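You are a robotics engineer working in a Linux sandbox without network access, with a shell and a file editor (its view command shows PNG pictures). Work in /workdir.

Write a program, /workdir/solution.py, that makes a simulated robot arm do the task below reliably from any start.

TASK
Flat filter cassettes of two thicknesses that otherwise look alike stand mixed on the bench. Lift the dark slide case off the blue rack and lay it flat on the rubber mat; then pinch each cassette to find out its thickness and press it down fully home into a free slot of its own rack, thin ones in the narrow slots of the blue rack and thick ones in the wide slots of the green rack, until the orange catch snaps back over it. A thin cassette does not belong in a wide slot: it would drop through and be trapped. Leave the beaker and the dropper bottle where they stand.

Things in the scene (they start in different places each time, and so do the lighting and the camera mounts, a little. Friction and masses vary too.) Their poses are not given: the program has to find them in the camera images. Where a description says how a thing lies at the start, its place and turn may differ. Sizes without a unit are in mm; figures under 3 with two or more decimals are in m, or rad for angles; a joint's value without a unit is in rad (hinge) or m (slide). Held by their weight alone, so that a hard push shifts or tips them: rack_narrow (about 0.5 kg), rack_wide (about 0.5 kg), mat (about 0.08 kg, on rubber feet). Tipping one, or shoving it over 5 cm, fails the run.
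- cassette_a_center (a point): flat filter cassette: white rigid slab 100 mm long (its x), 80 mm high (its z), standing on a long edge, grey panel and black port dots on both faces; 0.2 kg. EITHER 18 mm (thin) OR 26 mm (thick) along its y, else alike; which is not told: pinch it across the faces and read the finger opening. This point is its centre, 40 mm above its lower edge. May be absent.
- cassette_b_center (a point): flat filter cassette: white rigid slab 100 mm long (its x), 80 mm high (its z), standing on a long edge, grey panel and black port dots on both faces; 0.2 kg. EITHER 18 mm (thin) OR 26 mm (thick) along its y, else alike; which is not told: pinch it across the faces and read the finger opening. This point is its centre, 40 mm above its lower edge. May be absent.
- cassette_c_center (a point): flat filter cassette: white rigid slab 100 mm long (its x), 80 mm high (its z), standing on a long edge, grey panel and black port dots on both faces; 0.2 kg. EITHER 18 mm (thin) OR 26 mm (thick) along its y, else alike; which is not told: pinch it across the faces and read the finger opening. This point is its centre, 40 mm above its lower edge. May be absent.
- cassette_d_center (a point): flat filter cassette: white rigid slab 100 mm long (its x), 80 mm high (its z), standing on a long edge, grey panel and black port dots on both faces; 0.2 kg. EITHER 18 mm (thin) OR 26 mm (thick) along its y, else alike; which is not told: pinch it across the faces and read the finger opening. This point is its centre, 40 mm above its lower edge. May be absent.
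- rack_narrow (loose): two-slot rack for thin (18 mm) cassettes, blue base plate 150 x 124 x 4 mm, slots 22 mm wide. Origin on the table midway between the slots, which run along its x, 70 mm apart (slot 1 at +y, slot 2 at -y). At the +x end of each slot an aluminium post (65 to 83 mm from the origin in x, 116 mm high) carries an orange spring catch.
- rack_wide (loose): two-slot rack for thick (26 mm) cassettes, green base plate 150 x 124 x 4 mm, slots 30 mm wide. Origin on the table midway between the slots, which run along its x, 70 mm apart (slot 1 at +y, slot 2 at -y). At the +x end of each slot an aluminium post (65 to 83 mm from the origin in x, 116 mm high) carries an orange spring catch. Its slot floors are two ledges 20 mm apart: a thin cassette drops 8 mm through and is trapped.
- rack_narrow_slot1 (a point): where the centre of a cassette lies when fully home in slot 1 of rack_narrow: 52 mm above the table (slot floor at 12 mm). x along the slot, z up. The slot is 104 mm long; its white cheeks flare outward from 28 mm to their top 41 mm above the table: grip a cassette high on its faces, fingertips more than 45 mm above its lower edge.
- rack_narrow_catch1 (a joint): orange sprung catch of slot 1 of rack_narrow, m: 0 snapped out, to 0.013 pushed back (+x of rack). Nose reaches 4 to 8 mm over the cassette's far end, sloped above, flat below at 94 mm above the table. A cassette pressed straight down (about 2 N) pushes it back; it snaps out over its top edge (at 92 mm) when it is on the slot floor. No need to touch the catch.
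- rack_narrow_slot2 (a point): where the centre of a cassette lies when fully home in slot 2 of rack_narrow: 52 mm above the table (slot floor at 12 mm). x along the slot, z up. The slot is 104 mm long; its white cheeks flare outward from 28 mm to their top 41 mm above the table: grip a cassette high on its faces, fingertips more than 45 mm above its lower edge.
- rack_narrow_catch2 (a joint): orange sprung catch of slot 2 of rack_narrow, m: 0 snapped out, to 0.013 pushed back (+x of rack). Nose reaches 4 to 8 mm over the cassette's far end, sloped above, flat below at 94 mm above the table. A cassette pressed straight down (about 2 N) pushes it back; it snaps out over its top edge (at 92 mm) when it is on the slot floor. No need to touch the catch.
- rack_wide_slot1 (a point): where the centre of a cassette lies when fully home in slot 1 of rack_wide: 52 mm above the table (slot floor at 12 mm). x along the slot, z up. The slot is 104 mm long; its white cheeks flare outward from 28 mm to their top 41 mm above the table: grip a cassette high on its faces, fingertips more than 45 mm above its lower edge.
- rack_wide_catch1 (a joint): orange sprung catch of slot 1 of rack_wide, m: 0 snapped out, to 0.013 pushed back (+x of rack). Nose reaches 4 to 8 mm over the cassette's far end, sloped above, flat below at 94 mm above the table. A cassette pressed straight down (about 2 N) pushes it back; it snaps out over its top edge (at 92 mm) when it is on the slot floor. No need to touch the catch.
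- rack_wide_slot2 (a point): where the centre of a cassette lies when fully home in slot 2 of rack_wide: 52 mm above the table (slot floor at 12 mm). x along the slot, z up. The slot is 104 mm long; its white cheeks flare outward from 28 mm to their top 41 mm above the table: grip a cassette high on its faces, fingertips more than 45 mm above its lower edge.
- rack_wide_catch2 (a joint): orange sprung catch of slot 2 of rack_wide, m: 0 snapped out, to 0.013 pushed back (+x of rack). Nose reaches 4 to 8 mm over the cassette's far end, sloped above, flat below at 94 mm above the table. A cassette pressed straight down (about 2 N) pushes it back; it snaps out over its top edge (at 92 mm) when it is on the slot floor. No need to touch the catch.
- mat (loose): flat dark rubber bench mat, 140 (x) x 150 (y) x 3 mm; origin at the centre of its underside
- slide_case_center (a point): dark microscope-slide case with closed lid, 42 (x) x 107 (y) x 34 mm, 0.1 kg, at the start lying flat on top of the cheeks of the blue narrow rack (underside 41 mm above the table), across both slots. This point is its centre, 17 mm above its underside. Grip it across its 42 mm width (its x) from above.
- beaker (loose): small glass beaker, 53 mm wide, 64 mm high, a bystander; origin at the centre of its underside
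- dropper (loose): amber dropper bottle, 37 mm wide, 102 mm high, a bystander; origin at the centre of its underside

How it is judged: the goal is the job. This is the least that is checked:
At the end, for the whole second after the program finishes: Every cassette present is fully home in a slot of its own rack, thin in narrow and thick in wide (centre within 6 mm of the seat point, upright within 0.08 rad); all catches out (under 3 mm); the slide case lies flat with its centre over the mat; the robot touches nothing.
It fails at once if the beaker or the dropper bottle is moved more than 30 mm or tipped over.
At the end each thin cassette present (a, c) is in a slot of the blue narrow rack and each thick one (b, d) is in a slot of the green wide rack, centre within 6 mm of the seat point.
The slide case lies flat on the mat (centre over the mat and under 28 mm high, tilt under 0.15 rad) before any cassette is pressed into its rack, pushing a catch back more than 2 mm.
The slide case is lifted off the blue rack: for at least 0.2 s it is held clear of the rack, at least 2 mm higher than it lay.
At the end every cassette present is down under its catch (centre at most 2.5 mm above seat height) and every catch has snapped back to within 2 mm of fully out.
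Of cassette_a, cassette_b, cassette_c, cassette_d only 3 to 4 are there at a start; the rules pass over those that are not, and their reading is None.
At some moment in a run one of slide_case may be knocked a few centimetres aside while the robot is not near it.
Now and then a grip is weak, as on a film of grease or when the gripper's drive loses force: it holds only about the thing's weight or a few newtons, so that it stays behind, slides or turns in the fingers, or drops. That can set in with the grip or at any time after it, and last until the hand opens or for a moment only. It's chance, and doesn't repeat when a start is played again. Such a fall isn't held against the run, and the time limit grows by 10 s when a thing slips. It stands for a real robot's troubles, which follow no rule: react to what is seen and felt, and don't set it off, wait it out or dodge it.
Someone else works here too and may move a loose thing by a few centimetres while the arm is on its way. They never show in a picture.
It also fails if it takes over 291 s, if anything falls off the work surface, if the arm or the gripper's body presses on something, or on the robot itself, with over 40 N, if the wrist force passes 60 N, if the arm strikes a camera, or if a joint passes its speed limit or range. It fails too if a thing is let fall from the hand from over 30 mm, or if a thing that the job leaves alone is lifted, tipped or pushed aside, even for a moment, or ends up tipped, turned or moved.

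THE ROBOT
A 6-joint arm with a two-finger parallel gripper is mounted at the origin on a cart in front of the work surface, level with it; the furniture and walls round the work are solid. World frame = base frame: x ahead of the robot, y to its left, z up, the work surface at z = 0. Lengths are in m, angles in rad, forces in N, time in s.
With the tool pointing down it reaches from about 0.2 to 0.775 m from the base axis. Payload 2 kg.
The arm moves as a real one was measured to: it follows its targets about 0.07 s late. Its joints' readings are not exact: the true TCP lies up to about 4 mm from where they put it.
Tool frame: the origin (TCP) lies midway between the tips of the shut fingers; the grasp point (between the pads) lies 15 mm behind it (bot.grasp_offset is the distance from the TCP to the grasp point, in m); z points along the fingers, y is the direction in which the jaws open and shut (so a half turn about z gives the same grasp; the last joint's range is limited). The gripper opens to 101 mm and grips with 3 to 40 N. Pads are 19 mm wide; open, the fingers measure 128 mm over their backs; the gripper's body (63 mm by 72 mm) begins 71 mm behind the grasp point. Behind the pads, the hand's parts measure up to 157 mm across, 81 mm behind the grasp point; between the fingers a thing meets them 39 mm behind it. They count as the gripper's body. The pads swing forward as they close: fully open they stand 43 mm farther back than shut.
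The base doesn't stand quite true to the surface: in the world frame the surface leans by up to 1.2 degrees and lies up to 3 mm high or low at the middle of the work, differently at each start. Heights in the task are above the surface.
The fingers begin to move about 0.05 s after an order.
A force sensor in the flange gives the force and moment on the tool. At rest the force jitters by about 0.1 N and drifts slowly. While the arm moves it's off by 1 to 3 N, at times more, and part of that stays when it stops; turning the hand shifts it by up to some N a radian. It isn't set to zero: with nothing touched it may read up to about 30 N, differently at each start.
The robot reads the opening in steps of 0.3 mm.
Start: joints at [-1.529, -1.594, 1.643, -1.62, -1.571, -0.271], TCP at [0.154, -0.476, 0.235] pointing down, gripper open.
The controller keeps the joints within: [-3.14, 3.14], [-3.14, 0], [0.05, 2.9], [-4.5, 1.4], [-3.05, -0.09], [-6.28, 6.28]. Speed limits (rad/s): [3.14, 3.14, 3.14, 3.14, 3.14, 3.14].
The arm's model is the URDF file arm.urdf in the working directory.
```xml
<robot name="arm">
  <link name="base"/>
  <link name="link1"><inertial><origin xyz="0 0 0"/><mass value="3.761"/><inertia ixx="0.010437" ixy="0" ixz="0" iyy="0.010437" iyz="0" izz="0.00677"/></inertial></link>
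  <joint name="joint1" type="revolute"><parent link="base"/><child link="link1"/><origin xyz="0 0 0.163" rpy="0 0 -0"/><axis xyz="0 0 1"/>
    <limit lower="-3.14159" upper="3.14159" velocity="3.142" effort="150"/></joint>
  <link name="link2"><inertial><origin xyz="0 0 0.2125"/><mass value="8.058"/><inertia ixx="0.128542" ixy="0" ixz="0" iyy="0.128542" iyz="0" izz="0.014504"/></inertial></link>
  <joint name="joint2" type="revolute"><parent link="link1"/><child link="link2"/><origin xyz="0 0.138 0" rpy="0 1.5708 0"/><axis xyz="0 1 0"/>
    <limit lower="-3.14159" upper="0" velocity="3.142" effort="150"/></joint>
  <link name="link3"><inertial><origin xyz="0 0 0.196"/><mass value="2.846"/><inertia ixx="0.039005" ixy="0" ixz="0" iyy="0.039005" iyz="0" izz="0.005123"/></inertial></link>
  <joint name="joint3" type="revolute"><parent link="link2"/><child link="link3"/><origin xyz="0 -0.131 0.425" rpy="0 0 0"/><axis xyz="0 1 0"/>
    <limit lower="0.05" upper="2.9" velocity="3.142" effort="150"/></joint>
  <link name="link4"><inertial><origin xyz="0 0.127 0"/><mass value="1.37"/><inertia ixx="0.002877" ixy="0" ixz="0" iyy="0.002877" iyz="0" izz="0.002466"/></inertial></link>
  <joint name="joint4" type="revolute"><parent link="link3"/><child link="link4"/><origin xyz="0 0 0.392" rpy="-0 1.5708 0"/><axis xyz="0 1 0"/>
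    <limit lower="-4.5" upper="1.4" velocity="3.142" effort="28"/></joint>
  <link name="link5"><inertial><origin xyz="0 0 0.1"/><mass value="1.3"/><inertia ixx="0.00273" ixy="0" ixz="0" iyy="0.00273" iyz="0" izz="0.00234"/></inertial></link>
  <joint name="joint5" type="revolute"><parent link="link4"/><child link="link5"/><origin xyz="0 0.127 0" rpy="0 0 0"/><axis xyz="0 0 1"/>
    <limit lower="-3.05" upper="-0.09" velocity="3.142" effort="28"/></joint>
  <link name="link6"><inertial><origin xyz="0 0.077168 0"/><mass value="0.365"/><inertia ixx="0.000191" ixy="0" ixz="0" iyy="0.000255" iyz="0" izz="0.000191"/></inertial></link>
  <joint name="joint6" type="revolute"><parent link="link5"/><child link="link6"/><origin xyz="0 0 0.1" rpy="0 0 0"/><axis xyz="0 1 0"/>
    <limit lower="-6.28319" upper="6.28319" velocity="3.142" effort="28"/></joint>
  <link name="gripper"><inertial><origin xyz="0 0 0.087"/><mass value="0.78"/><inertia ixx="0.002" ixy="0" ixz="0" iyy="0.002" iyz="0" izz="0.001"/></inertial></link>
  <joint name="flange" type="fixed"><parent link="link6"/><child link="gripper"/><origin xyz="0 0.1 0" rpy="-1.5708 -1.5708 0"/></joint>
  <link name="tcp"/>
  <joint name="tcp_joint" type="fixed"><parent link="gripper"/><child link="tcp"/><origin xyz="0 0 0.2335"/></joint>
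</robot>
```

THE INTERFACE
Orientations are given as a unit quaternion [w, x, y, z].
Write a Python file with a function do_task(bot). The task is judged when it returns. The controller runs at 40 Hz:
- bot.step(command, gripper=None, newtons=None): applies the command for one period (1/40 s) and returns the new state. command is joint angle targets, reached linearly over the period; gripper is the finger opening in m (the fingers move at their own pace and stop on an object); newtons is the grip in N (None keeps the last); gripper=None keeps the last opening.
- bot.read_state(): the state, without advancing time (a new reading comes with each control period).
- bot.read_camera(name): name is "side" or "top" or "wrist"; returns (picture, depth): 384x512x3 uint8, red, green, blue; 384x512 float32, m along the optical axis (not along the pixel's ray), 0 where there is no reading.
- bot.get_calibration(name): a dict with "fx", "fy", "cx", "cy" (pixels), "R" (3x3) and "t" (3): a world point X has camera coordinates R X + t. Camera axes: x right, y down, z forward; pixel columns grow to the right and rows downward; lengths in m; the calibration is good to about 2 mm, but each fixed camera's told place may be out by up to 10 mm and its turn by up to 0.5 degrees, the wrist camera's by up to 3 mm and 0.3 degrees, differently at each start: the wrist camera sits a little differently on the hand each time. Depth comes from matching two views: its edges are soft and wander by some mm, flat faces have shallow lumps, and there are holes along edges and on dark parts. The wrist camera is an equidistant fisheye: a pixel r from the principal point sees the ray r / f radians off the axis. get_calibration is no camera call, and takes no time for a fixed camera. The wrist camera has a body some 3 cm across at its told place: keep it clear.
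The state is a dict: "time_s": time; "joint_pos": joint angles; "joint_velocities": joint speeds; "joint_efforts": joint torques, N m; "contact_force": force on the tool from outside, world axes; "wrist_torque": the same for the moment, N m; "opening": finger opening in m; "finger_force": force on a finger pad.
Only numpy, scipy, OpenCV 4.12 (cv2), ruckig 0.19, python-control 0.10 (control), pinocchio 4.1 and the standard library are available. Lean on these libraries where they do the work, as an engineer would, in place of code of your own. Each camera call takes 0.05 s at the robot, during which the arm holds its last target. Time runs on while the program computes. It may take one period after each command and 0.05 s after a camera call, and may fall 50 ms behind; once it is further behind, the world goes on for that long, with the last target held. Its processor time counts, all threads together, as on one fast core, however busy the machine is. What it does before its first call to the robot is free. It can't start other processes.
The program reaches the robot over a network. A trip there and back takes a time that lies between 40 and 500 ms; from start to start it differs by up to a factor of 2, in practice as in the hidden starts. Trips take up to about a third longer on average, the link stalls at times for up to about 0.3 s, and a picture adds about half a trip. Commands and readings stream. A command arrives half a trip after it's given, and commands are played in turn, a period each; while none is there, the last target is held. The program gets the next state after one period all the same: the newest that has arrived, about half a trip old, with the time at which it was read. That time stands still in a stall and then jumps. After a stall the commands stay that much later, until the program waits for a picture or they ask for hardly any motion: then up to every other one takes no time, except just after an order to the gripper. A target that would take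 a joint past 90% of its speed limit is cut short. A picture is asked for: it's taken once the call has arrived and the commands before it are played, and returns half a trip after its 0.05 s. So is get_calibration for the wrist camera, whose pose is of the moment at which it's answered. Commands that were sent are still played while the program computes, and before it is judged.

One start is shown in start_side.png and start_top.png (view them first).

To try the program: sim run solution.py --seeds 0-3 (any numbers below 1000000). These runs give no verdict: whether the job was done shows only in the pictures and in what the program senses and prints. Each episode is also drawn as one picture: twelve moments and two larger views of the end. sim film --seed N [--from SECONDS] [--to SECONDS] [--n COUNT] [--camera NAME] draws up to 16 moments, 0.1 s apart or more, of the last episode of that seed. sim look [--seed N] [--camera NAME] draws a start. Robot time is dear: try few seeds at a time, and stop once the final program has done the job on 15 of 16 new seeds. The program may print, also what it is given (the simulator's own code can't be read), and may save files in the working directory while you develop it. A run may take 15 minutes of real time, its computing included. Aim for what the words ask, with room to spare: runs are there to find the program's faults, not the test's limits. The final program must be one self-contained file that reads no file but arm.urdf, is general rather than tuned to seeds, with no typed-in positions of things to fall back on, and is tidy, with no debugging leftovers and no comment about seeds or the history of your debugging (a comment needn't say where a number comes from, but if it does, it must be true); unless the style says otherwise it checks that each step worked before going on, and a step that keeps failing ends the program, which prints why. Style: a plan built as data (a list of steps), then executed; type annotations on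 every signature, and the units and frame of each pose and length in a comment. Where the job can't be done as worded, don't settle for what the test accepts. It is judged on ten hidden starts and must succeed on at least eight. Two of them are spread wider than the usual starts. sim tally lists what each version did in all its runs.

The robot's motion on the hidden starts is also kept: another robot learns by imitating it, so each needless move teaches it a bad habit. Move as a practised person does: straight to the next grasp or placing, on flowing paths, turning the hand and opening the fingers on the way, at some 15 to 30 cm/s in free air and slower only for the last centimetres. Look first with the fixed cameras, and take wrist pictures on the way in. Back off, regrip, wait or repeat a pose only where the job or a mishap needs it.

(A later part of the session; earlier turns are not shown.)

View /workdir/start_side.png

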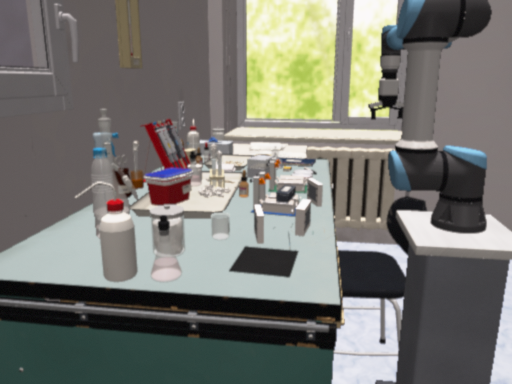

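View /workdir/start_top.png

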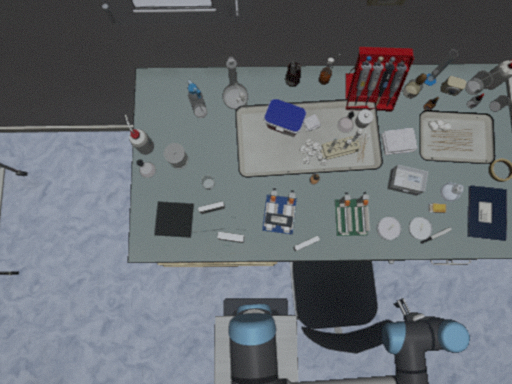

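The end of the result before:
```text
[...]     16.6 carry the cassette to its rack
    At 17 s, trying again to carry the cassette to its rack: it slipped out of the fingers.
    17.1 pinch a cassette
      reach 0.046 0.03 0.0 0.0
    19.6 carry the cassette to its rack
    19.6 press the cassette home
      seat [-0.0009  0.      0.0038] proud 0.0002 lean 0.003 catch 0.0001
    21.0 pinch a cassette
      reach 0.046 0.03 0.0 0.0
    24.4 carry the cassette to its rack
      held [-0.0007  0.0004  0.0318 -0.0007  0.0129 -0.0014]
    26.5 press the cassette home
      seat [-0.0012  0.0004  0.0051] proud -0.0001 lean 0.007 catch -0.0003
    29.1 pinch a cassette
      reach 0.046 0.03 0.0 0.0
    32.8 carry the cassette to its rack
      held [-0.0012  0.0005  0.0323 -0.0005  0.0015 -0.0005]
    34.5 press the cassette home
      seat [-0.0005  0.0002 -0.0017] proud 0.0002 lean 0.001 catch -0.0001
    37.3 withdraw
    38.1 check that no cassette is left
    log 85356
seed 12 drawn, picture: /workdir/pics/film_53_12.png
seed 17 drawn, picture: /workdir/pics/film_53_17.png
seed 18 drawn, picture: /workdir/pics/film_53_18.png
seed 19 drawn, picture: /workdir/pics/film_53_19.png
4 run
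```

```bash
cd /workdir; sim tally | tail -8; python - <<'E'
import sys;sys.path.insert(0,'dev')
from rl import *
a=load(43756);b=load(93828)
V=[a(73.5),a(74.2),a(76.4),b(22.6),b(23.4),b(26.4)]
cv2.imwrite('pics/v.png',np.vstack([np.hstack([v.picture[...,::-1] for v in V[i:i+3]]) for i in(0,3)]))
for v in (V[0],V[3],V[4]):
    print([(round(f.length,3),round(f.width,3),round(f.height,3)) for f in v.faces(v.between(.068,.096)&(v.brightness>.8))],[(round(f.length,3),round(f.width,3),round(f.height,3)) for f in v.faces(v.between(.012,.031))],[distance(k,v.hand) for k in find_standing(v)])
E
```

View /workdir/pics/v.png

```text
version 3, dev/tour.py: 1 runs, on seeds 0; peak wrist force 6 N, highest fall 0 mm, largest shift of a thing to be left alone 0 mm
version 4, dev/logged.py: 9 runs, on seeds 0-8; peak wrist force 41 N, highest fall 0 mm, largest shift of a thing to be left alone 0 mm
version 5, dev/logged.py: 4 runs, on seeds 5,7,9-10; peak wrist force 22 N, highest fall 18 mm, largest shift of a thing to be left alone 0 mm
version 6, dev/topple.py: 2 runs, on seeds 4,9; peak wrist force 24 N, highest fall 0 mm, largest shift of a thing to be left alone 0 mm
version 7, dev/topple.py: 4 runs, on seeds 4,9; peak wrist force 21 N, highest fall 0 mm, largest shift of a thing to be left alone 0 mm
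version 8, dev/short.py: 1 runs, on seeds 11; peak wrist force 29 N, highest fall 5 mm, largest shift of a thing to be left alone 0 mm
version 9, dev/drop.py: 11 runs, on seeds 12-19; peak wrist force 38 N, highest fall 106 mm, largest shift of a thing to be left alone 0 mm
The program as it stands hasn't run.
[(0.066, 0.017, np.float64(0.08)), (0.098, 0.026, np.float64(0.092)), (0.096, 0.021, np.float64(0.08)), (0.096, 0.028, np.float64(0.079))] [(0.079, 0.016, np.float64(0.023))] [0.22193376745457194, 0.29040096991907355]
[(0.027, 0.023, np.float64(0.079)), (0.039, 0.027, np.float64(0.078)), (0.038, 0.024, np.float64(0.08)), (0.098, 0.015, np.float64(0.08))] [(0.018, 0.008, np.float64(0.014)), (0.031, 0.011, np.float64(0.024)), (0.075, 0.022, np.float64(0.028))] [0.2742780217528107]
[(0.098, 0.029, np.float64(0.078)), (0.049, 0.025, np.float64(0.08)), (0.096, 0.014, np.float64(0.08))] [(0.345, 0.022, np.float64(0.025)), (0.011, 0.004, np.float64(0.014)), (0.013, 0.003, np.float64(0.029)), (0.012, 0.003, np.float64(0.025)), (0.072, 0.022, np.float64(0.028))] [0.07997436602342843, 0.27317983470799523]
```

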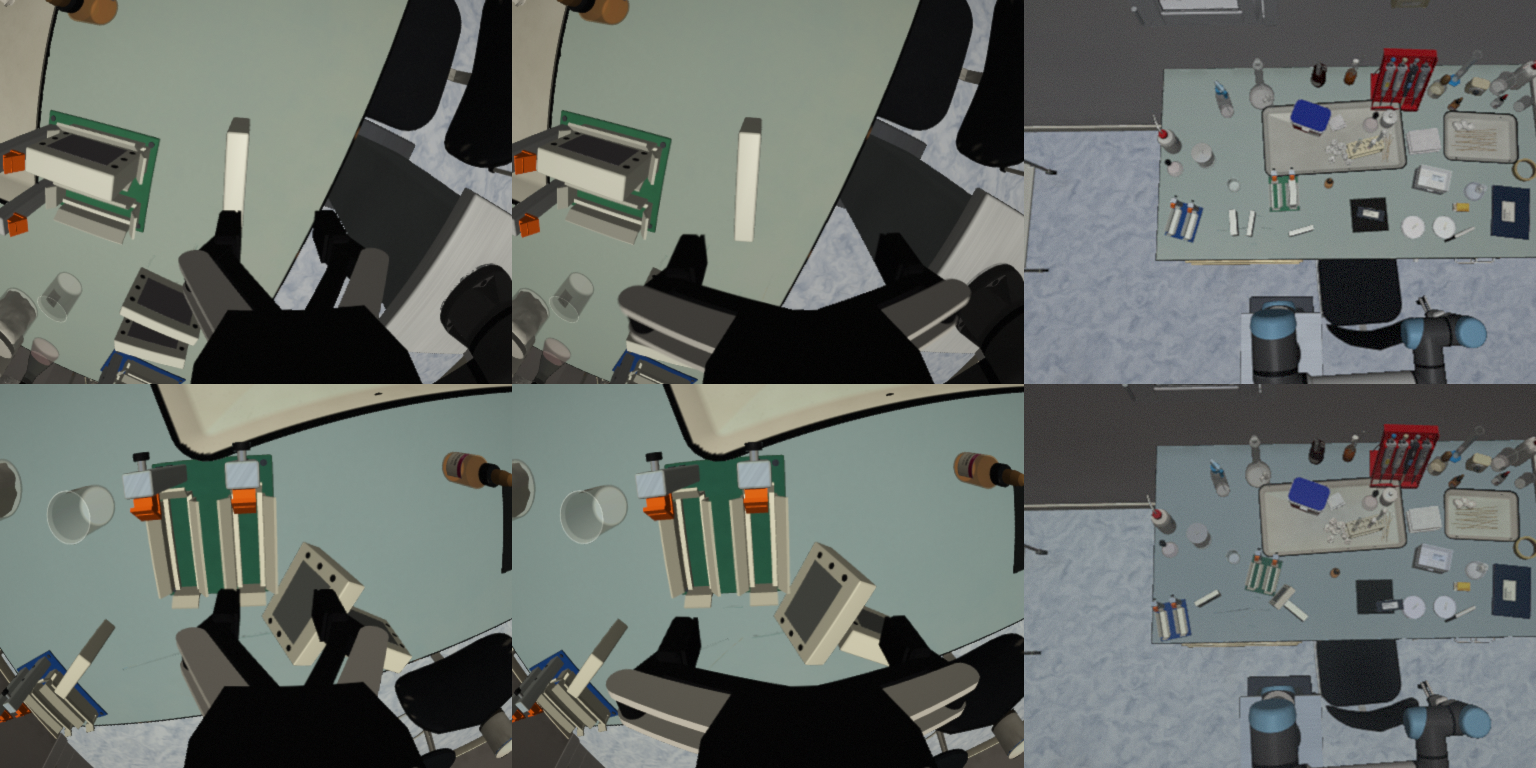

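```bash
cd /workdir; export OMP_NUM_THREADS=1 OPENBLAS_NUM_THREADS=1
PYTHONPATH=dev python - <<'E'
from ed import *
rep("GRIP = 16.0","LOOK_OPENING = 0.076  # keeps the fingers out of the wrist camera's way, m\nGRIP = 16.0")
rep("heading(self.arm.hand)), CASE_OPENING, self.see_case)","heading(self.arm.hand)), FULL_OPENING, self.see_case)")
rep("towards), CASSETTE_OPENING, self.see_cassette)","towards), LOOK_OPENING, self.see_cassette)")
rep('''        tops += [top for top in find_propped(view)''','''        tops += [top for top in find_propped(view)''')
between('    def case_is_on_mat','    # -- the cassettes','''    def case_is_on_mat(self, view: View) -> bool:
        """Whether a top view shows the case with its centre safely over the mat."""
        self.mat = find_mat(view, self.mat)
        self.case = find_case(view, self.case, [MAT_TOP + CASE_HEIGHT])
        print('  case on mat', (inverse(self.mat) @ self.case)[:2, 3].round(3))  #DBG
        return bool(inside((inverse(self.mat) @ self.case)[:3, 3], MAT, -0.012))

    def glance(self) -> list[Step]:
        """See from above whether a cassette has been moved, or the case knocked aside.

        What the arm hides keeps its last known place."""
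        view = self.arm.top_view(self.correction)
        for top in find_standing(view):
            if self.cassettes and distance(self.cassettes[index := nearest(self.cassettes, top)], top) < 0.05:
                self.cassettes[index] = top
        try:
            if self.case_is_on_mat(view):
                return []
        except NotSeen:
            return []
        return [LIFT_CASE, LAY_CASE] if self.arm.load is None else [PUT_BACK, LIFT_CASE, LAY_CASE, PINCH, CARRY]

    def check_case(self) -> list[Step]:
        return [] if self.case_is_on_mat(self.arm.top_view(self.correction)) else [LIFT_CASE, LAY_CASE, WITHDRAW]

''')
rep('Step("glance at the slide case", Job.glance_at_case)','Step("glance over the bench", Job.glance)')
save()
E
cp solution.py dev/solution_dbg.py; sed -i '/#DBG/d' solution.py; cat solution.py; awk 'length>120{print FILENAME": "FNR" "length}' solution.py; python -m pyflakes solution.py
```

```text
"""Clear the slide case onto the mat, then sort the filter cassettes into their racks.

Units are m, rad, N and s. A Pose is a 4x4 transform, in the world (robot base) frame unless
its comment names another. The frames of the things:
  bench     z = 0 on the work surface as one picture shows it, axes close to the world's
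  rack      on the bench midway between the slots, x towards the posts, z up
  mat       centre of its underside, z up
  cassette  centre of its top edge, x along it, z up
  case      centre of its lid, x along its long side, z up
  hand      the tool frame turned half a turn about its x, so that z points up, away from the
            fingertips; the jaws move along y and the wrist camera sits on the +x side
"""
from __future__ import annotations

import math
from collections import deque
from collections.abc import Callable, Iterable
from dataclasses import dataclass
from itertools import product
from typing import Any

import cv2
import numpy as np
import pinocchio as pin
from scipy.optimize import least_squares

Array = np.ndarray
Pose = np.ndarray
Box = tuple[float, float, float, float]  # x from, x to, y from, y to; m, frame of its thing

# Sizes and heights in m, each in the frame of its own thing.
CASSETTE_LENGTH, CASSETTE_HEIGHT = 0.100, 0.080
THIN, THICK = 0.018, 0.026
CASE_LENGTH, CASE_WIDTH, CASE_HEIGHT = 0.107, 0.042, 0.034
LID: Box = (-CASE_LENGTH / 2, CASE_LENGTH / 2, -CASE_WIDTH / 2, CASE_WIDTH / 2)
MAT: Box = (-0.070, 0.070, -0.075, 0.075)
MAT_TOP = 0.003
PLATE: Box = (-0.062, 0.088, -0.062, 0.062)
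PLATE_TOP, SLOT_FLOOR, CHEEK_TOP, CATCH_LEVEL, POST_TOP = 0.004, 0.012, 0.041, 0.107, 0.116
SLOT_Y = (0.035, -0.035)
POSTS: list[Box] = [(0.065, 0.083, y - 0.011, y + 0.011) for y in SLOT_Y]
CATCHES: list[Box] = [(0.046, 0.064, y - 0.008, y + 0.008) for y in SLOT_Y]
NOSE_X, NOSE_LEVEL = 0.0455, 0.096  # tip of a catch that is out
REACH = (0.20, 0.80)  # distances from the base axis between which things are looked for, m
RACK_FOR = {THIN: "blue", THICK: "green"}

# How things are held.
CASSETTE_BITE, CASE_BITE = 0.030, 0.023  # from a thing's top down to the fingertips, m
CASSETTE_OPENING, CASE_OPENING, FULL_OPENING = 0.046, 0.064, 0.100  # on the way to a grasp, m
LOOK_OPENING = 0.076  # keeps the fingers out of the wrist camera's way, m
GRIP = 16.0  # N; light enough for a jammed thing to slide before the wrist is overloaded
FIRM_GRIP = 30.0  # N; for a thing that is held off centre

# How the arm moves.
PERIOD = 1 / 40  # s
TRAVEL, APPROACH, ENTER, CREEP = 0.28, 0.15, 0.06, 0.012  # m/s
TURN_RATE = 1.7  # rad/s
BLEND = 0.45  # time over which starts, corners and stops are rounded, s
LEAD = 0.0015  # most that the target may run ahead of the hand while it feels its way down, m
CLEARANCE = 0.138  # above the bench for the fingertips or the load while travelling, m
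ATTEMPTS = 4  # failures of one step that end the program


class StepFailed(Exception):
    """A step's check showed that it did not work; `remedy` lists steps to take before the next try."""

    def __init__(self, reason: str, *remedy: Step) -> None:
        super().__init__(reason)
        self.remedy = remedy


class NotSeen(StepFailed):
    """A thing is not in the picture where it was expected."""


# ---------------------------------------------------------------- geometry

def pose(x: float = 0.0, y: float = 0.0, z: float = 0.0,
         yaw: float = 0.0, pitch: float = 0.0, roll: float = 0.0) -> Pose:
    """A transform from a shift (m) and z-y-x angles (rad)."""
    result = np.eye(4)
    result[:3, :3] = pin.rpy.rpyToMatrix(roll, pitch, yaw)
    result[:3, 3] = x, y, z
    return result


def coordinates(frame: Pose) -> Array:
    """The six arguments that make pose() give this transform."""
    return np.r_[frame[:3, 3], pin.rpy.matrixToRpy(np.ascontiguousarray(frame[:3, :3]))[::-1]]


def inverse(frame: Pose) -> Pose:
    return np.linalg.inv(frame)


def apply(frame: Pose, points: Array) -> Array:
    """Points (..., 3; m) given in `frame`, expressed in that frame's parent."""
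    return points @ frame[:3, :3].T.astype(points.dtype) + frame[:3, 3].astype(points.dtype)


def wrap(angle: float | Array) -> float | Array:
    """The same angle within half a turn of zero, rad."""
    return (angle + np.pi) % (2 * np.pi) - np.pi


def distance(a: Pose, b: Pose) -> float:
    """Horizontal distance between two poses, m."""
    return float(np.linalg.norm(a[:2, 3] - b[:2, 3]))


def lean(a: Pose, b: Pose) -> float:
    """Angle between the z axes of two poses, rad."""
    return float(np.arccos(np.clip(a[:3, 2] @ b[:3, 2], -1, 1)))


def heading(frame: Pose) -> float:
    """The direction of a pose's x axis about the world's z, rad."""
    return math.atan2(frame[1, 0], frame[0, 0])


def nearest(frames: list[Pose], to: Pose) -> int:
    """The index of the pose that lies closest to another."""
    return int(np.argmin([distance(frame, to) for frame in frames]))


def facing(frame: Pose, yaw: float) -> Pose:
    """The pose or its half-turned twin, whichever heads closer to `yaw` (rad, world)."""
    return frame if abs(wrap(heading(frame) - yaw)) <= np.pi / 2 else frame @ pose(yaw=np.pi)


def upright(bench: Pose, frame: Pose, height: float) -> Pose:
    """The pose set square to the bench, at a height (m) above it."""
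    x, y, _, yaw, _, _ = coordinates(inverse(bench) @ frame)
    return bench @ pose(x, y, height, yaw)


def height_in(base: Pose, frame: Pose) -> float:
    """How far a pose lies up the z axis of another, m."""
    return float((inverse(base) @ frame)[2, 3])


def inside(points: Array, box: Box, margin: float = 0.0) -> Array:
    """Which points (m, the box's frame) lie over the box grown by `margin` (m)."""
    x, y = points[..., 0], points[..., 1]
    return (x > box[0] - margin) & (x < box[1] + margin) & (y > box[2] - margin) & (y < box[3] + margin)


@dataclass(frozen=True)
class Edge:
    """A straight edge of a thing; m, the thing's frame."""
    start: tuple[float, float, float]
    end: tuple[float, float, float]
    shade: int = 0  # seen from above: 1 brighter on its left, -1 brighter on its right, 0 unknown


def outline(box: Box, z: float, shade: int) -> list[Edge]:
    """The edges of a box at height z (m), anticlockwise from its -y side."""
    corners = [(box[0], box[2], z), (box[1], box[2], z), (box[1], box[3], z), (box[0], box[3], z)]
    return [Edge(corners[i], corners[(i + 1) % 4], shade) for i in range(4)]


def setback(opening: float) -> float:
    """How far behind the TCP the fingertips stand at this opening (m): they swing on an arc."""
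    return 0.055 - math.sqrt(0.055 ** 2 - (opening / 2 + 0.003) ** 2)


def fit_plane(points: Array, tolerance: float) -> Array:
    """(a, b, c) of the plane z = a x + b y + c, sloping under 45 degrees, that holds the most
    points (m) to within `tolerance` (m)."""
    points = points[::max(1, len(points) // 1500)].astype(float)
    design = np.c_[points[:, :2], np.ones(len(points))]
    triples = np.random.default_rng(0).integers(len(points), size=(60, 3))
    planes = (np.linalg.pinv(design[triples]) @ points[triples, 2:])[..., 0]
    support = (np.abs(design @ planes.T - points[:, 2:]) < tolerance).sum(axis=0)
    plane = planes[np.argmax(support * (np.hypot(planes[:, 0], planes[:, 1]) < 1))]
    for _ in range(3):
        near = np.abs(design @ plane - points[:, 2]) < tolerance
        plane = np.linalg.lstsq(design[near], points[near, 2], rcond=None)[0]
    return plane


def plane_frame(plane: Array) -> Pose:
    """A frame on the plane z = a x + b y + c (m), with z along its normal."""
    a, b, c = plane
    return pose(z=c, pitch=-np.arctan(a), roll=np.arctan(b / np.hypot(1, a)))


# ---------------------------------------------------------------- seeing

class Camera:
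    """The lens of the top (pinhole) or the wrist (equidistant fisheye) camera."""

    def __init__(self, calibration: dict[str, Any], fisheye: bool) -> None:
        self.fisheye = fisheye
        self.tolerance = 0.003 if fisheye else 0.008  # how far depth strays from a flat face, m
        self.focal = np.array([calibration["fx"], calibration["fy"]])  # pixels
        self.centre = np.array([calibration["cx"], calibration["cy"]])  # pixels
        self.told: Pose = np.eye(4)  # where the calibration puts the camera
        self.told[:3, :3] = np.transpose(calibration["R"])
        self.told[:3, 3] = -self.told[:3, :3] @ calibration["t"]
        slopes = (np.dstack(np.meshgrid(np.arange(512), np.arange(384))) - self.centre) / self.focal
        if fisheye:
            angle = np.maximum(np.linalg.norm(slopes, axis=2, keepdims=True), 1e-9)
            slopes *= np.tan(angle) / angle
        self.rays = np.dstack([slopes, np.ones((384, 512))]).astype(np.float32)  # camera frame, z = 1

    def project(self, points: Array) -> Array:
        """Pixels of points (m, camera frame)."""
        if not self.fisheye:
            return points[..., :2] / points[..., 2:] * self.focal + self.centre
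        radius = np.maximum(np.hypot(points[..., :1], points[..., 1:2]), 1e-9)
        return points[..., :2] / radius * np.arctan2(radius, points[..., 2:]) * self.focal + self.centre


@dataclass
class Face:
    """A flat rectangle seen from above."""
    pose: Pose  # its centre, x along its long side, z its normal
    length: float  # m
    width: float  # m
    height: float  # of its centre above the bench, m

    def measures(self, length: float, width: float, slack: float) -> bool:
        """Whether it has this size (m) to within `slack` (m)."""
        return abs(self.length - length) < 1.5 * slack and abs(self.width - width) < slack


class View:
    """One picture with its depth, levelled on the bench that it shows."""

    def __init__(self, camera: Camera, eye: Pose, picture: Array, depth: Array) -> None:
        self.camera, self.eye, self.picture, self.depth = camera, eye, picture, depth
        self.valid = depth > 0
        self.world = apply(eye, camera.rays * depth[..., None])  # per pixel; m, world frame
        radius = np.hypot(self.world[..., 0], self.world[..., 1])
        self.in_reach = self.valid & (radius > REACH[0]) & (radius < REACH[1]) & (self.world[..., 0] > 0)
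        ground = self.in_reach & (np.abs(self.world[..., 2]) < 0.035)
        if camera.fisheye:
            ground &= np.hypot(camera.rays[..., 0], camera.rays[..., 1]) < 0.8
        if ground.sum() < 1000:
            raise StepFailed("the bench is not in the picture")
        self.bench = plane_frame(fit_plane(self.world[ground], 0.7 * camera.tolerance))
        self.points = apply(inverse(self.bench), self.world)  # per pixel; m, bench frame
        self.height = self.points[..., 2]  # above the bench, m
        hue, saturation, value = cv2.split(cv2.cvtColor(picture, cv2.COLOR_RGB2HSV))
        level = self.in_reach & (np.abs(self.height) < camera.tolerance)
        self.brightness = value / np.float32(np.median(value[level]))  # the bench has 1
        vivid = (saturation > np.median(saturation[level]) + 45) & (self.brightness > 0.3)
        self.dark = (self.brightness < 0.55) & ~vivid
        self.colours = {"blue": vivid & (hue > 98) & (hue < 125),
                        "green": vivid & (hue > 55) & (hue < 90),
                        "orange": vivid & (hue < 22) & (saturation > 140)}
        self.bare = level & ~vivid & ~self.dark

    def between(self, low: float, high: float) -> Array:
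        """The pixels within reach that lie between two heights above the bench (m)."""
        return self.in_reach & (self.height > low) & (self.height < high)

    def steady(self) -> Array:
        """The pixels whose depth is not smeared across an edge."""
        spread = cv2.morphologyEx(self.depth, cv2.MORPH_GRADIENT, np.ones((3, 3), np.uint8))
        return self.valid & (spread < (0.008 if self.camera.fisheye else 0.08))

    def pixels(self, frame: Pose, points: Array) -> Array:
        """Where points (m, given in `frame`) appear in the picture."""
        return self.camera.project(apply(inverse(self.eye) @ frame, points))

    def faces(self, mask: Array) -> list[Face]:
        """The upturned face in each patch of the mask."""
        _, labels, stats, _ = cv2.connectedComponentsWithStats(mask.astype(np.uint8))
        found = []
        for label in 1 + np.flatnonzero(stats[1:, cv2.CC_STAT_AREA] > (300 if self.camera.fisheye else 40)):
            left, top, columns, rows = stats[label, :4]
            window = np.s_[top:top + rows, left:left + columns]
            take = self.flattest_part if self.camera.fisheye else self.levelled
            patch = labels[window] == label
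            frame, spots = take(self.points[window], patch)
            if len(spots) < 40 or frame[2, 2] < 0.7:
                continue
            (x, y), (length, width), degrees = cv2.minAreaRect(spots.astype(np.float32))
            if length < width:
                length, width, degrees = width, length, degrees + 90
            frame = frame @ pose(x, y, 0.0, np.radians(degrees))
            found.append(Face(self.bench @ frame, length, width, frame[2, 3]))
        return found

    def flattest_part(self, points: Array, patch: Array) -> tuple[Pose, Array]:
        """A patch's largest flat part: its plane (bench frame) and its points in that plane (m)."""
        frame = plane_frame(fit_plane(points[patch], 0.7 * self.camera.tolerance))
        local = apply(inverse(frame), points)
        flat = patch & (np.abs(local[..., 2]) < self.camera.tolerance)
        kernel = np.ones((5, 5), np.uint8)
        solid = cv2.morphologyEx(flat.astype(np.uint8), cv2.MORPH_CLOSE, kernel)
        solid = cv2.morphologyEx(solid, cv2.MORPH_OPEN, kernel, borderValue=0)
        _, parts = cv2.connectedComponents(solid)
        largest = 1 + np.argmax(np.bincount(parts.ravel(), minlength=2)[1:])
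        return frame, local[flat & (parts == largest), :2]

    def levelled(self, points: Array, patch: Array) -> tuple[Pose, Array]:
        """As flattest_part, for depth too coarse to show a slope: the rays meet a level plane."""
        level = np.percentile(points[patch, 2], 70)
        eye = apply(inverse(self.bench), self.eye[:3, 3])
        rays = points[patch] - eye
        return pose(z=level), eye[:2] + rays[:, :2] * (level - eye[2]) / rays[:, 2:]

    def match(self, layers: list[tuple[Array, float, list[Box]]], around: Pose, span: float,
              turns: Iterable[float]) -> tuple[Pose, float]:
        """Slide and turn a pattern over the bench, within `span` (m) of a pose.

        A layer is (evidence per pixel, height above the bench in m, boxes that collect it).
        Returns the best pose and the area of the evidence that it collects, m^2."""
        cell = 0.002 if self.camera.fisheye else 0.003  # m
        half = round(0.09 / cell)  # cells from the middle of the pattern to its border
        reach = half + round(span / cell)
        centre = upright(self.bench, around, 0.0)
        ticks = np.arange(-reach, reach + 1, dtype=np.float32) * cell
< truncated lines 317-946 >
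...e jaws centre a load: this offset is the camera's

    def case_is_on_mat(self, view: View) -> bool:
        """Whether a top view shows the case with its centre safely over the mat."""
        self.mat = find_mat(view, self.mat)
        self.case = find_case(view, self.case, [MAT_TOP + CASE_HEIGHT])
        return bool(inside((inverse(self.mat) @ self.case)[:3, 3], MAT, -0.012))

    def glance(self) -> list[Step]:
        """See from above whether a cassette has been moved, or the case knocked aside.

        What the arm hides keeps its last known place."""
        view = self.arm.top_view(self.correction)
        for top in find_standing(view):
            if self.cassettes and distance(self.cassettes[index := nearest(self.cassettes, top)], top) < 0.05:
                self.cassettes[index] = top
        try:
            if self.case_is_on_mat(view):
                return []
        except NotSeen:
            return []
        return [LIFT_CASE, LAY_CASE] if self.arm.load is None else [PUT_BACK, LIFT_CASE, LAY_CASE, PINCH, CARRY]

    def check_case(self) -> list[Step]:
        return [] if self.case_is_on_mat(self.arm.top_view(self.correction)) else [LIFT_CASE, LAY_CASE, WITHDRAW]

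    # -- the cassettes

    def slot(self, which: tuple[float, float]) -> Pose:
        """A slot's pose at the level of the bench."""
        return self.racks[which[0]] @ pose(y=which[1])

    def see_slot(self, view: View, guess: Pose | None = None) -> Pose:
        size = self.chosen[0]
        self.racks[size] = measure_rack(view, RACK_FOR[size], size, self.racks[size])
        return self.slot(self.chosen)

    def see_cassette(self, view: View, guess: Pose) -> Pose:
        """The cassette nearest to the guess: standing on the bench or, after a drop, in a slot or propped up."""
        tops = find_standing(view)
        if tops and distance(tops[nearest(tops, guess)], guess) < 0.05:
            return tops[nearest(tops, guess)]
        for slot in self.free:
            if distance(self.slot(slot), guess) < 0.06:
                self.chosen = slot
                if (top := find_in_slot(view, self.see_slot(view))) is not None:
                    return top
        slots = [self.slot((size, y)) for size in RACK_FOR for y in SLOT_Y]
        tops += [top for top in find_propped(view) if all(distance(top, other) > 0.02 for other in slots + tops)]
        if not tops or distance(tops[nearest(tops, guess)], guess) > 0.12:
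            raise StepFailed("the cassette does not stand where it was", STAND_UP)
        return tops[nearest(tops, guess)]

    def pinch_cassette(self) -> None:
        """Take hold of the nearest cassette; the finger opening tells its thickness."""
        if not self.cassettes:
            raise NotSeen("no cassette is known to be left")
        self.carrying_case = False
        guess = self.cassettes[nearest(self.cassettes, self.arm.hand)]
        towards = np.mean([heading(frame) for frame in (self.arm.hand, *self.racks.values())])
        self.origin, view = self.look(facing(guess, towards), LOOK_OPENING, self.see_cassette)
        self.cassettes[nearest(self.cassettes, self.origin)] = self.origin
        self.grasp(view, self.origin, (THIN, THICK), CASSETTE_BITE, CASSETTE_OPENING)
        self.cassettes.pop(nearest(self.cassettes, self.origin))
        self.held = inverse(self.arm.hand) @ self.origin

    def lower_edge(self, slot: Pose) -> Array:
        """The middle of the held cassette's lower edge; m, in the slot's frame."""
        return (inverse(slot) @ self.arm.hand @ self.held @ pose(z=-CASSETTE_HEIGHT))[:3, 3]

    def is_between_cheeks(self) -> bool:
        x, y, z = self.lower_edge(self.slot(self.chosen))
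        return math.hypot(x, y) < 0.008 and z < CHEEK_TOP - 0.005

    def carry_cassette(self) -> None:
        """Bring the held cassette over a free slot of its rack and measure both in one picture."""
        slots = [slot for slot in self.free if slot[0] == self.arm.load]
        if not slots:
            raise StepFailed("its rack is full")
        self.chosen = slots[nearest([self.slot(slot) for slot in slots], self.arm.hand)]
        if self.is_between_cheeks():  # it fell into the slot, and the catch may already hold one end
            return
        _, view = self.look(self.slot(self.chosen), None, self.see_slot)
        self.held = measure_held(view, self.arm.hand, self.chosen[0])

    def press_cassette(self) -> None:
        """Press the held cassette down past the catch, see that it has snapped out, and let go."""
        slot = self.slot(self.chosen)
        heights = [(POST_TOP + 0.006, APPROACH), (CHEEK_TOP + 0.004, 0.8 * APPROACH), (SLOT_FLOOR + 0.002, ENTER)]  # (m, m/s)
        start = max(self.lower_edge(slot)[2], SLOT_FLOOR + 0.003)
        self.arm.set_down([Waypoint(slot @ pose(x=-0.001, z=height + CASSETTE_HEIGHT) @ inverse(self.held), speed)
                           for height, speed in heights if height < start], force=7.0)
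        self.check_load()
        view = self.arm.wrist_view()
        self.check_load()
        slot = self.see_slot(view)
        top = find_in_slot(view, slot)
        if top is None:
            raise StepFailed("the cassette did not enter the slot", CARRY)
        self.held = inverse(self.arm.hand) @ top
        proud = height_in(view.bench, top) - SLOT_FLOOR - CASSETTE_HEIGHT
        if proud > 0.003 or lean(top, view.bench) > 0.04 or catch_travel(view, slot) > 0.0018:
            raise StepFailed("the catch has not snapped over the cassette", REGRIP if self.is_between_cheeks() else CARRY)
        self.arm.release()
        self.free.remove(self.chosen)

    def regrip(self) -> None:
        """Take a fresh hold of a cassette that stands in its slot."""
        self.arm.release()
        view = self.arm.wrist_view()
        top = find_in_slot(view, self.see_slot(view))
        if top is None:
            raise StepFailed("the cassette is not in the slot")
        self.arm.move([Waypoint(top @ pose(z=-CASSETTE_BITE), ENTER)], force=9.0)
        self.arm.pinch([self.chosen[0]], GRIP)
        self.held = inverse(self.arm.hand) @ top

    def put_back(self) -> None:
        """Stand the held cassette where it came from, to free the hand."""
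        hand = self.origin @ inverse(self.held)
        self.travel(upright(self.bench, hand, self.safe_height()))
        self.set_down(hand)
        self.arm.release()
        self.cassettes.append(self.origin)

    # -- a cassette that has fallen over

    def see_fallen(self, view: View, guess: Pose) -> Pose:
        faces = [face.pose for face in find_fallen(view)]
        if not faces:
            raise NotSeen("no fallen cassette is in sight")
        return faces[nearest(faces, guess)]

    def stand_up(self) -> list[Step]:
        """Tip a fallen cassette from its face onto a short edge, and from there onto a long edge."""
        guess = self.cassettes[nearest(self.cassettes, self.arm.hand)]
        for _ in range(3):
            try:
                found, view = self.look(facing(guess, heading(self.arm.hand) / 2), FULL_OPENING, self.see_fallen)
            except NotSeen:
                return [SEARCH]
            faces = find_fallen(view)
            self.cassettes[nearest(self.cassettes, guess)] = found
            guess = self.tip_over(view, faces[nearest([face.pose for face in faces], found)])
            if abs(height_in(self.bench, guess) - CASSETTE_HEIGHT) < 0.005:
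                return []
        raise StepFailed("the cassette is still not upright")

    def tip_over(self, view: View, face: Face) -> Pose:
        """Grip a fallen cassette with the hand leaning one way and set it down leaning the other way,
        a quarter turn on. One that is hemmed in or propped up is only laid flat in a free place.

        Returns the pose of its new upper face."""
        relief = Relief(view.bench, [self.overview, self.arm.top_view(self.correction), view], face)
        on_end = face.width < CASSETTE_HEIGHT / 2
        hold = ON_END if on_end else ON_FACE[THICK if abs(face.height - THICK) < 0.004 else THIN]
        resting = on_end or (face.height < THICK + 0.008 and lean(face.pose, view.bench) < 0.1)
        top = facing(upright(view.bench, face.pose, face.height) if resting else face.pose, heading(self.arm.hand))
        tops = np.array([top, top @ pose(yaw=np.pi)])
        room = relief.room_for_hand(tops @ hold.hand, hold.opening)
        if resting and room.max() > 0.012:
            top = tops[np.argmax(np.minimum(room, 0.03))]
            grasp, opening = top @ hold.hand, hold.opening
            landing = pose(z=hold.length / 2, pitch=np.pi / 2) @ pose(z=hold.height / 2) @ hold.hand
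            following = UPRIGHT if on_end else ON_END
            new_top = pose(z=hold.length, yaw=0.0 if on_end else np.pi / 2)
        elif not on_end:
            grasp, opening = plan_grasp(view, top, CASSETTE_HEIGHT, 0.013, hold.opening, off_centre=0.036)
            following, new_top = hold, pose(z=hold.height)
            landing = new_top @ inverse(top) @ grasp
        else:
            raise StepFailed("there is no room to tip the cassette over")
        spot = self.free_spot(relief, top, (landing, hold.opening), (new_top, following))

        self.travel(pose(z=CLEARANCE + 0.01 - height_in(self.bench, grasp)) @ grasp, opening)
        if self.arm.move([Waypoint(pose(z=0.03) @ grasp, APPROACH), Waypoint(grasp, ENTER)], force=9.0):
            raise StepFailed("the fingers came down on something")
        self.arm.pinch(hold.widths, FIRM_GRIP)
        self.origin = self.cassettes.pop(nearest(self.cassettes, top))
        self.travel(pose(z=CLEARANCE + 0.01) @ spot @ landing)
        self.set_down(spot @ landing)
        self.arm.release(opening - self.arm.opening)
        self.arm.settle()
        self.cassettes.append(spot @ new_top)
        return self.cassettes[-1]

    def free_spot(self, relief: Relief, near: Pose, landing: tuple[Pose, float], after: tuple[Pose, Hold]) -> Pose:
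        """An open place on the bench, close to `near`, for setting a cassette down and taking it up again.

        `landing` is the hand's pose and opening (m) on letting go; `after` is the pose of the cassette's
        upper face and the next hold on it. Both poses are in the frame of the place."""
        offsets = np.arange(-0.5, 0.51, 0.025)
        centre = upright(self.bench, near, 0.0)
        places = np.array([centre @ pose(x, y) for x in offsets for y in offsets])
        places = places[relief.on_bench[relief.cells(places[:, :3, 3])] & within_reach(places)]
        off_mat = np.linalg.norm(places[:, :2, 3] - self.mat[:2, 3], axis=1) > 0.15
        places = places[off_mat & (relief.room(places, lattice((-0.06, 0.06, -0.06, 0.06), [0.0])) > 0)]
        turns = np.arange(-3, 5) * np.pi / 4
        spots = np.concatenate([places @ pose(yaw=turn) for turn in turns])
        next_room = [relief.room_for_hand(spots @ after[0] @ pose(yaw=side) @ after[1].hand, after[1].opening, 0.01)
                     for side in (0.0, np.pi)]
        room = np.minimum(relief.room_for_hand(spots @ landing[0], landing[1]), np.maximum(*next_room) - 0.01)
        if not np.any(room > 0.012):
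            raise StepFailed("there is no free place to stand the cassette")
        effort = np.linalg.norm(spots[:, :2, 3] - near[:2, 3], axis=1) + 0.05 * np.abs(np.repeat(turns, len(places)))
        return spots[np.argmax(np.where(room > 0.012, 10 * np.minimum(room, 0.04) - effort, -np.inf))]

    # -- the end

    def withdraw(self) -> None:
        self.travel(upright(self.bench, self.arm.hand, self.safe_height()))
        self.arm.settle()

    def check_bench(self) -> None:
        """Fail if a cassette is still standing on the bench."""
        view = self.arm.top_view(self.correction)
        self.cassettes += [top for top in find_standing(view)
                           if all(distance(top, other) > 0.07 for other in (*self.racks.values(), *self.cassettes))]
        if self.cassettes and self.free:
            raise StepFailed("a cassette is left on the bench", PINCH, CARRY, PRESS, WITHDRAW)


# ---------------------------------------------------------------- the plan

@dataclass(frozen=True)
class Step:
    name: str
    action: Callable[[Job], list[Step] | None]  # may return further steps, to be taken next
    after_slip: tuple[Step, ...] = ()  # the steps that put its load back into the hand


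SEARCH = Step("search the bench", Job.search)
LIFT_CASE = Step("take the slide case", Job.lift_case)
LAY_CASE = Step("lay the slide case on the mat", Job.lay_case, (LIFT_CASE,))
GLANCE = Step("glance over the bench", Job.glance)
PINCH = Step("pinch a cassette", Job.pinch_cassette)
CARRY = Step("carry the cassette to its rack", Job.carry_cassette, (PINCH,))
PRESS = Step("press the cassette home", Job.press_cassette, (PINCH, CARRY))
REGRIP = Step("grip the cassette afresh", Job.regrip)
PUT_BACK = Step("put the cassette back", Job.put_back, (PINCH,))
STAND_UP = Step("stand the cassette up", Job.stand_up)
WITHDRAW = Step("withdraw", Job.withdraw)
CHECK_BENCH = Step("check that no cassette is left", Job.check_bench)
CHECK_CASE = Step("check that the slide case is on the mat", Job.check_case)


def make_plan(cassettes: int) -> list[Step]:
    plan = [LIFT_CASE, LAY_CASE, PINCH, CARRY, GLANCE, PRESS]
    plan += [GLANCE, PINCH, CARRY, PRESS] * (cassettes - 1)
    return plan + [WITHDRAW, CHECK_BENCH, CHECK_CASE]


def execute(job: Job, plan: list[Step]) -> None:
    """Take the steps in turn. One that fails is tried again after its remedy, up to ATTEMPTS times."""
    todo = deque((step, 0) for step in plan)  # each with the number of times it has failed
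    while todo:
        step, failures = todo.popleft()
        try:
            further = step.action(job) or []
            todo.extendleft((extra, 0) for extra in reversed(further))
        except StepFailed as failure:
            if failures + 1 == ATTEMPTS:
                print(f"Stopped: could not {step.name}: {failure}.")
                return
            print(f"At {job.arm.state['time_s']:.0f} s, trying again to {step.name}: {failure}.")
            if job.arm.load is None and step.after_slip:
                remedy = step.after_slip
            elif isinstance(failure, NotSeen) and step is not SEARCH:
                remedy = (SEARCH,)
            else:
                remedy = failure.remedy
            todo.extendleft(reversed([*((extra, failures) for extra in remedy), (step, failures + 1)]))
    print(f"Done: {len(RACK_FOR) * len(SLOT_Y) - len(job.free)} cassettes are home and the slide case is on the mat.")


def do_task(bot: Any) -> None:
    try:
        job = Job(Arm(bot))
    except StepFailed as failure:
        print(f"Stopped before moving: {failure}.")
        return
    execute(job, make_plan(len(job.cassettes)))
solution.py: 467 123
solution.py: 572 122
solution.py: 921 125
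solution.py: 1034 126
solution.py: 1048 122
```

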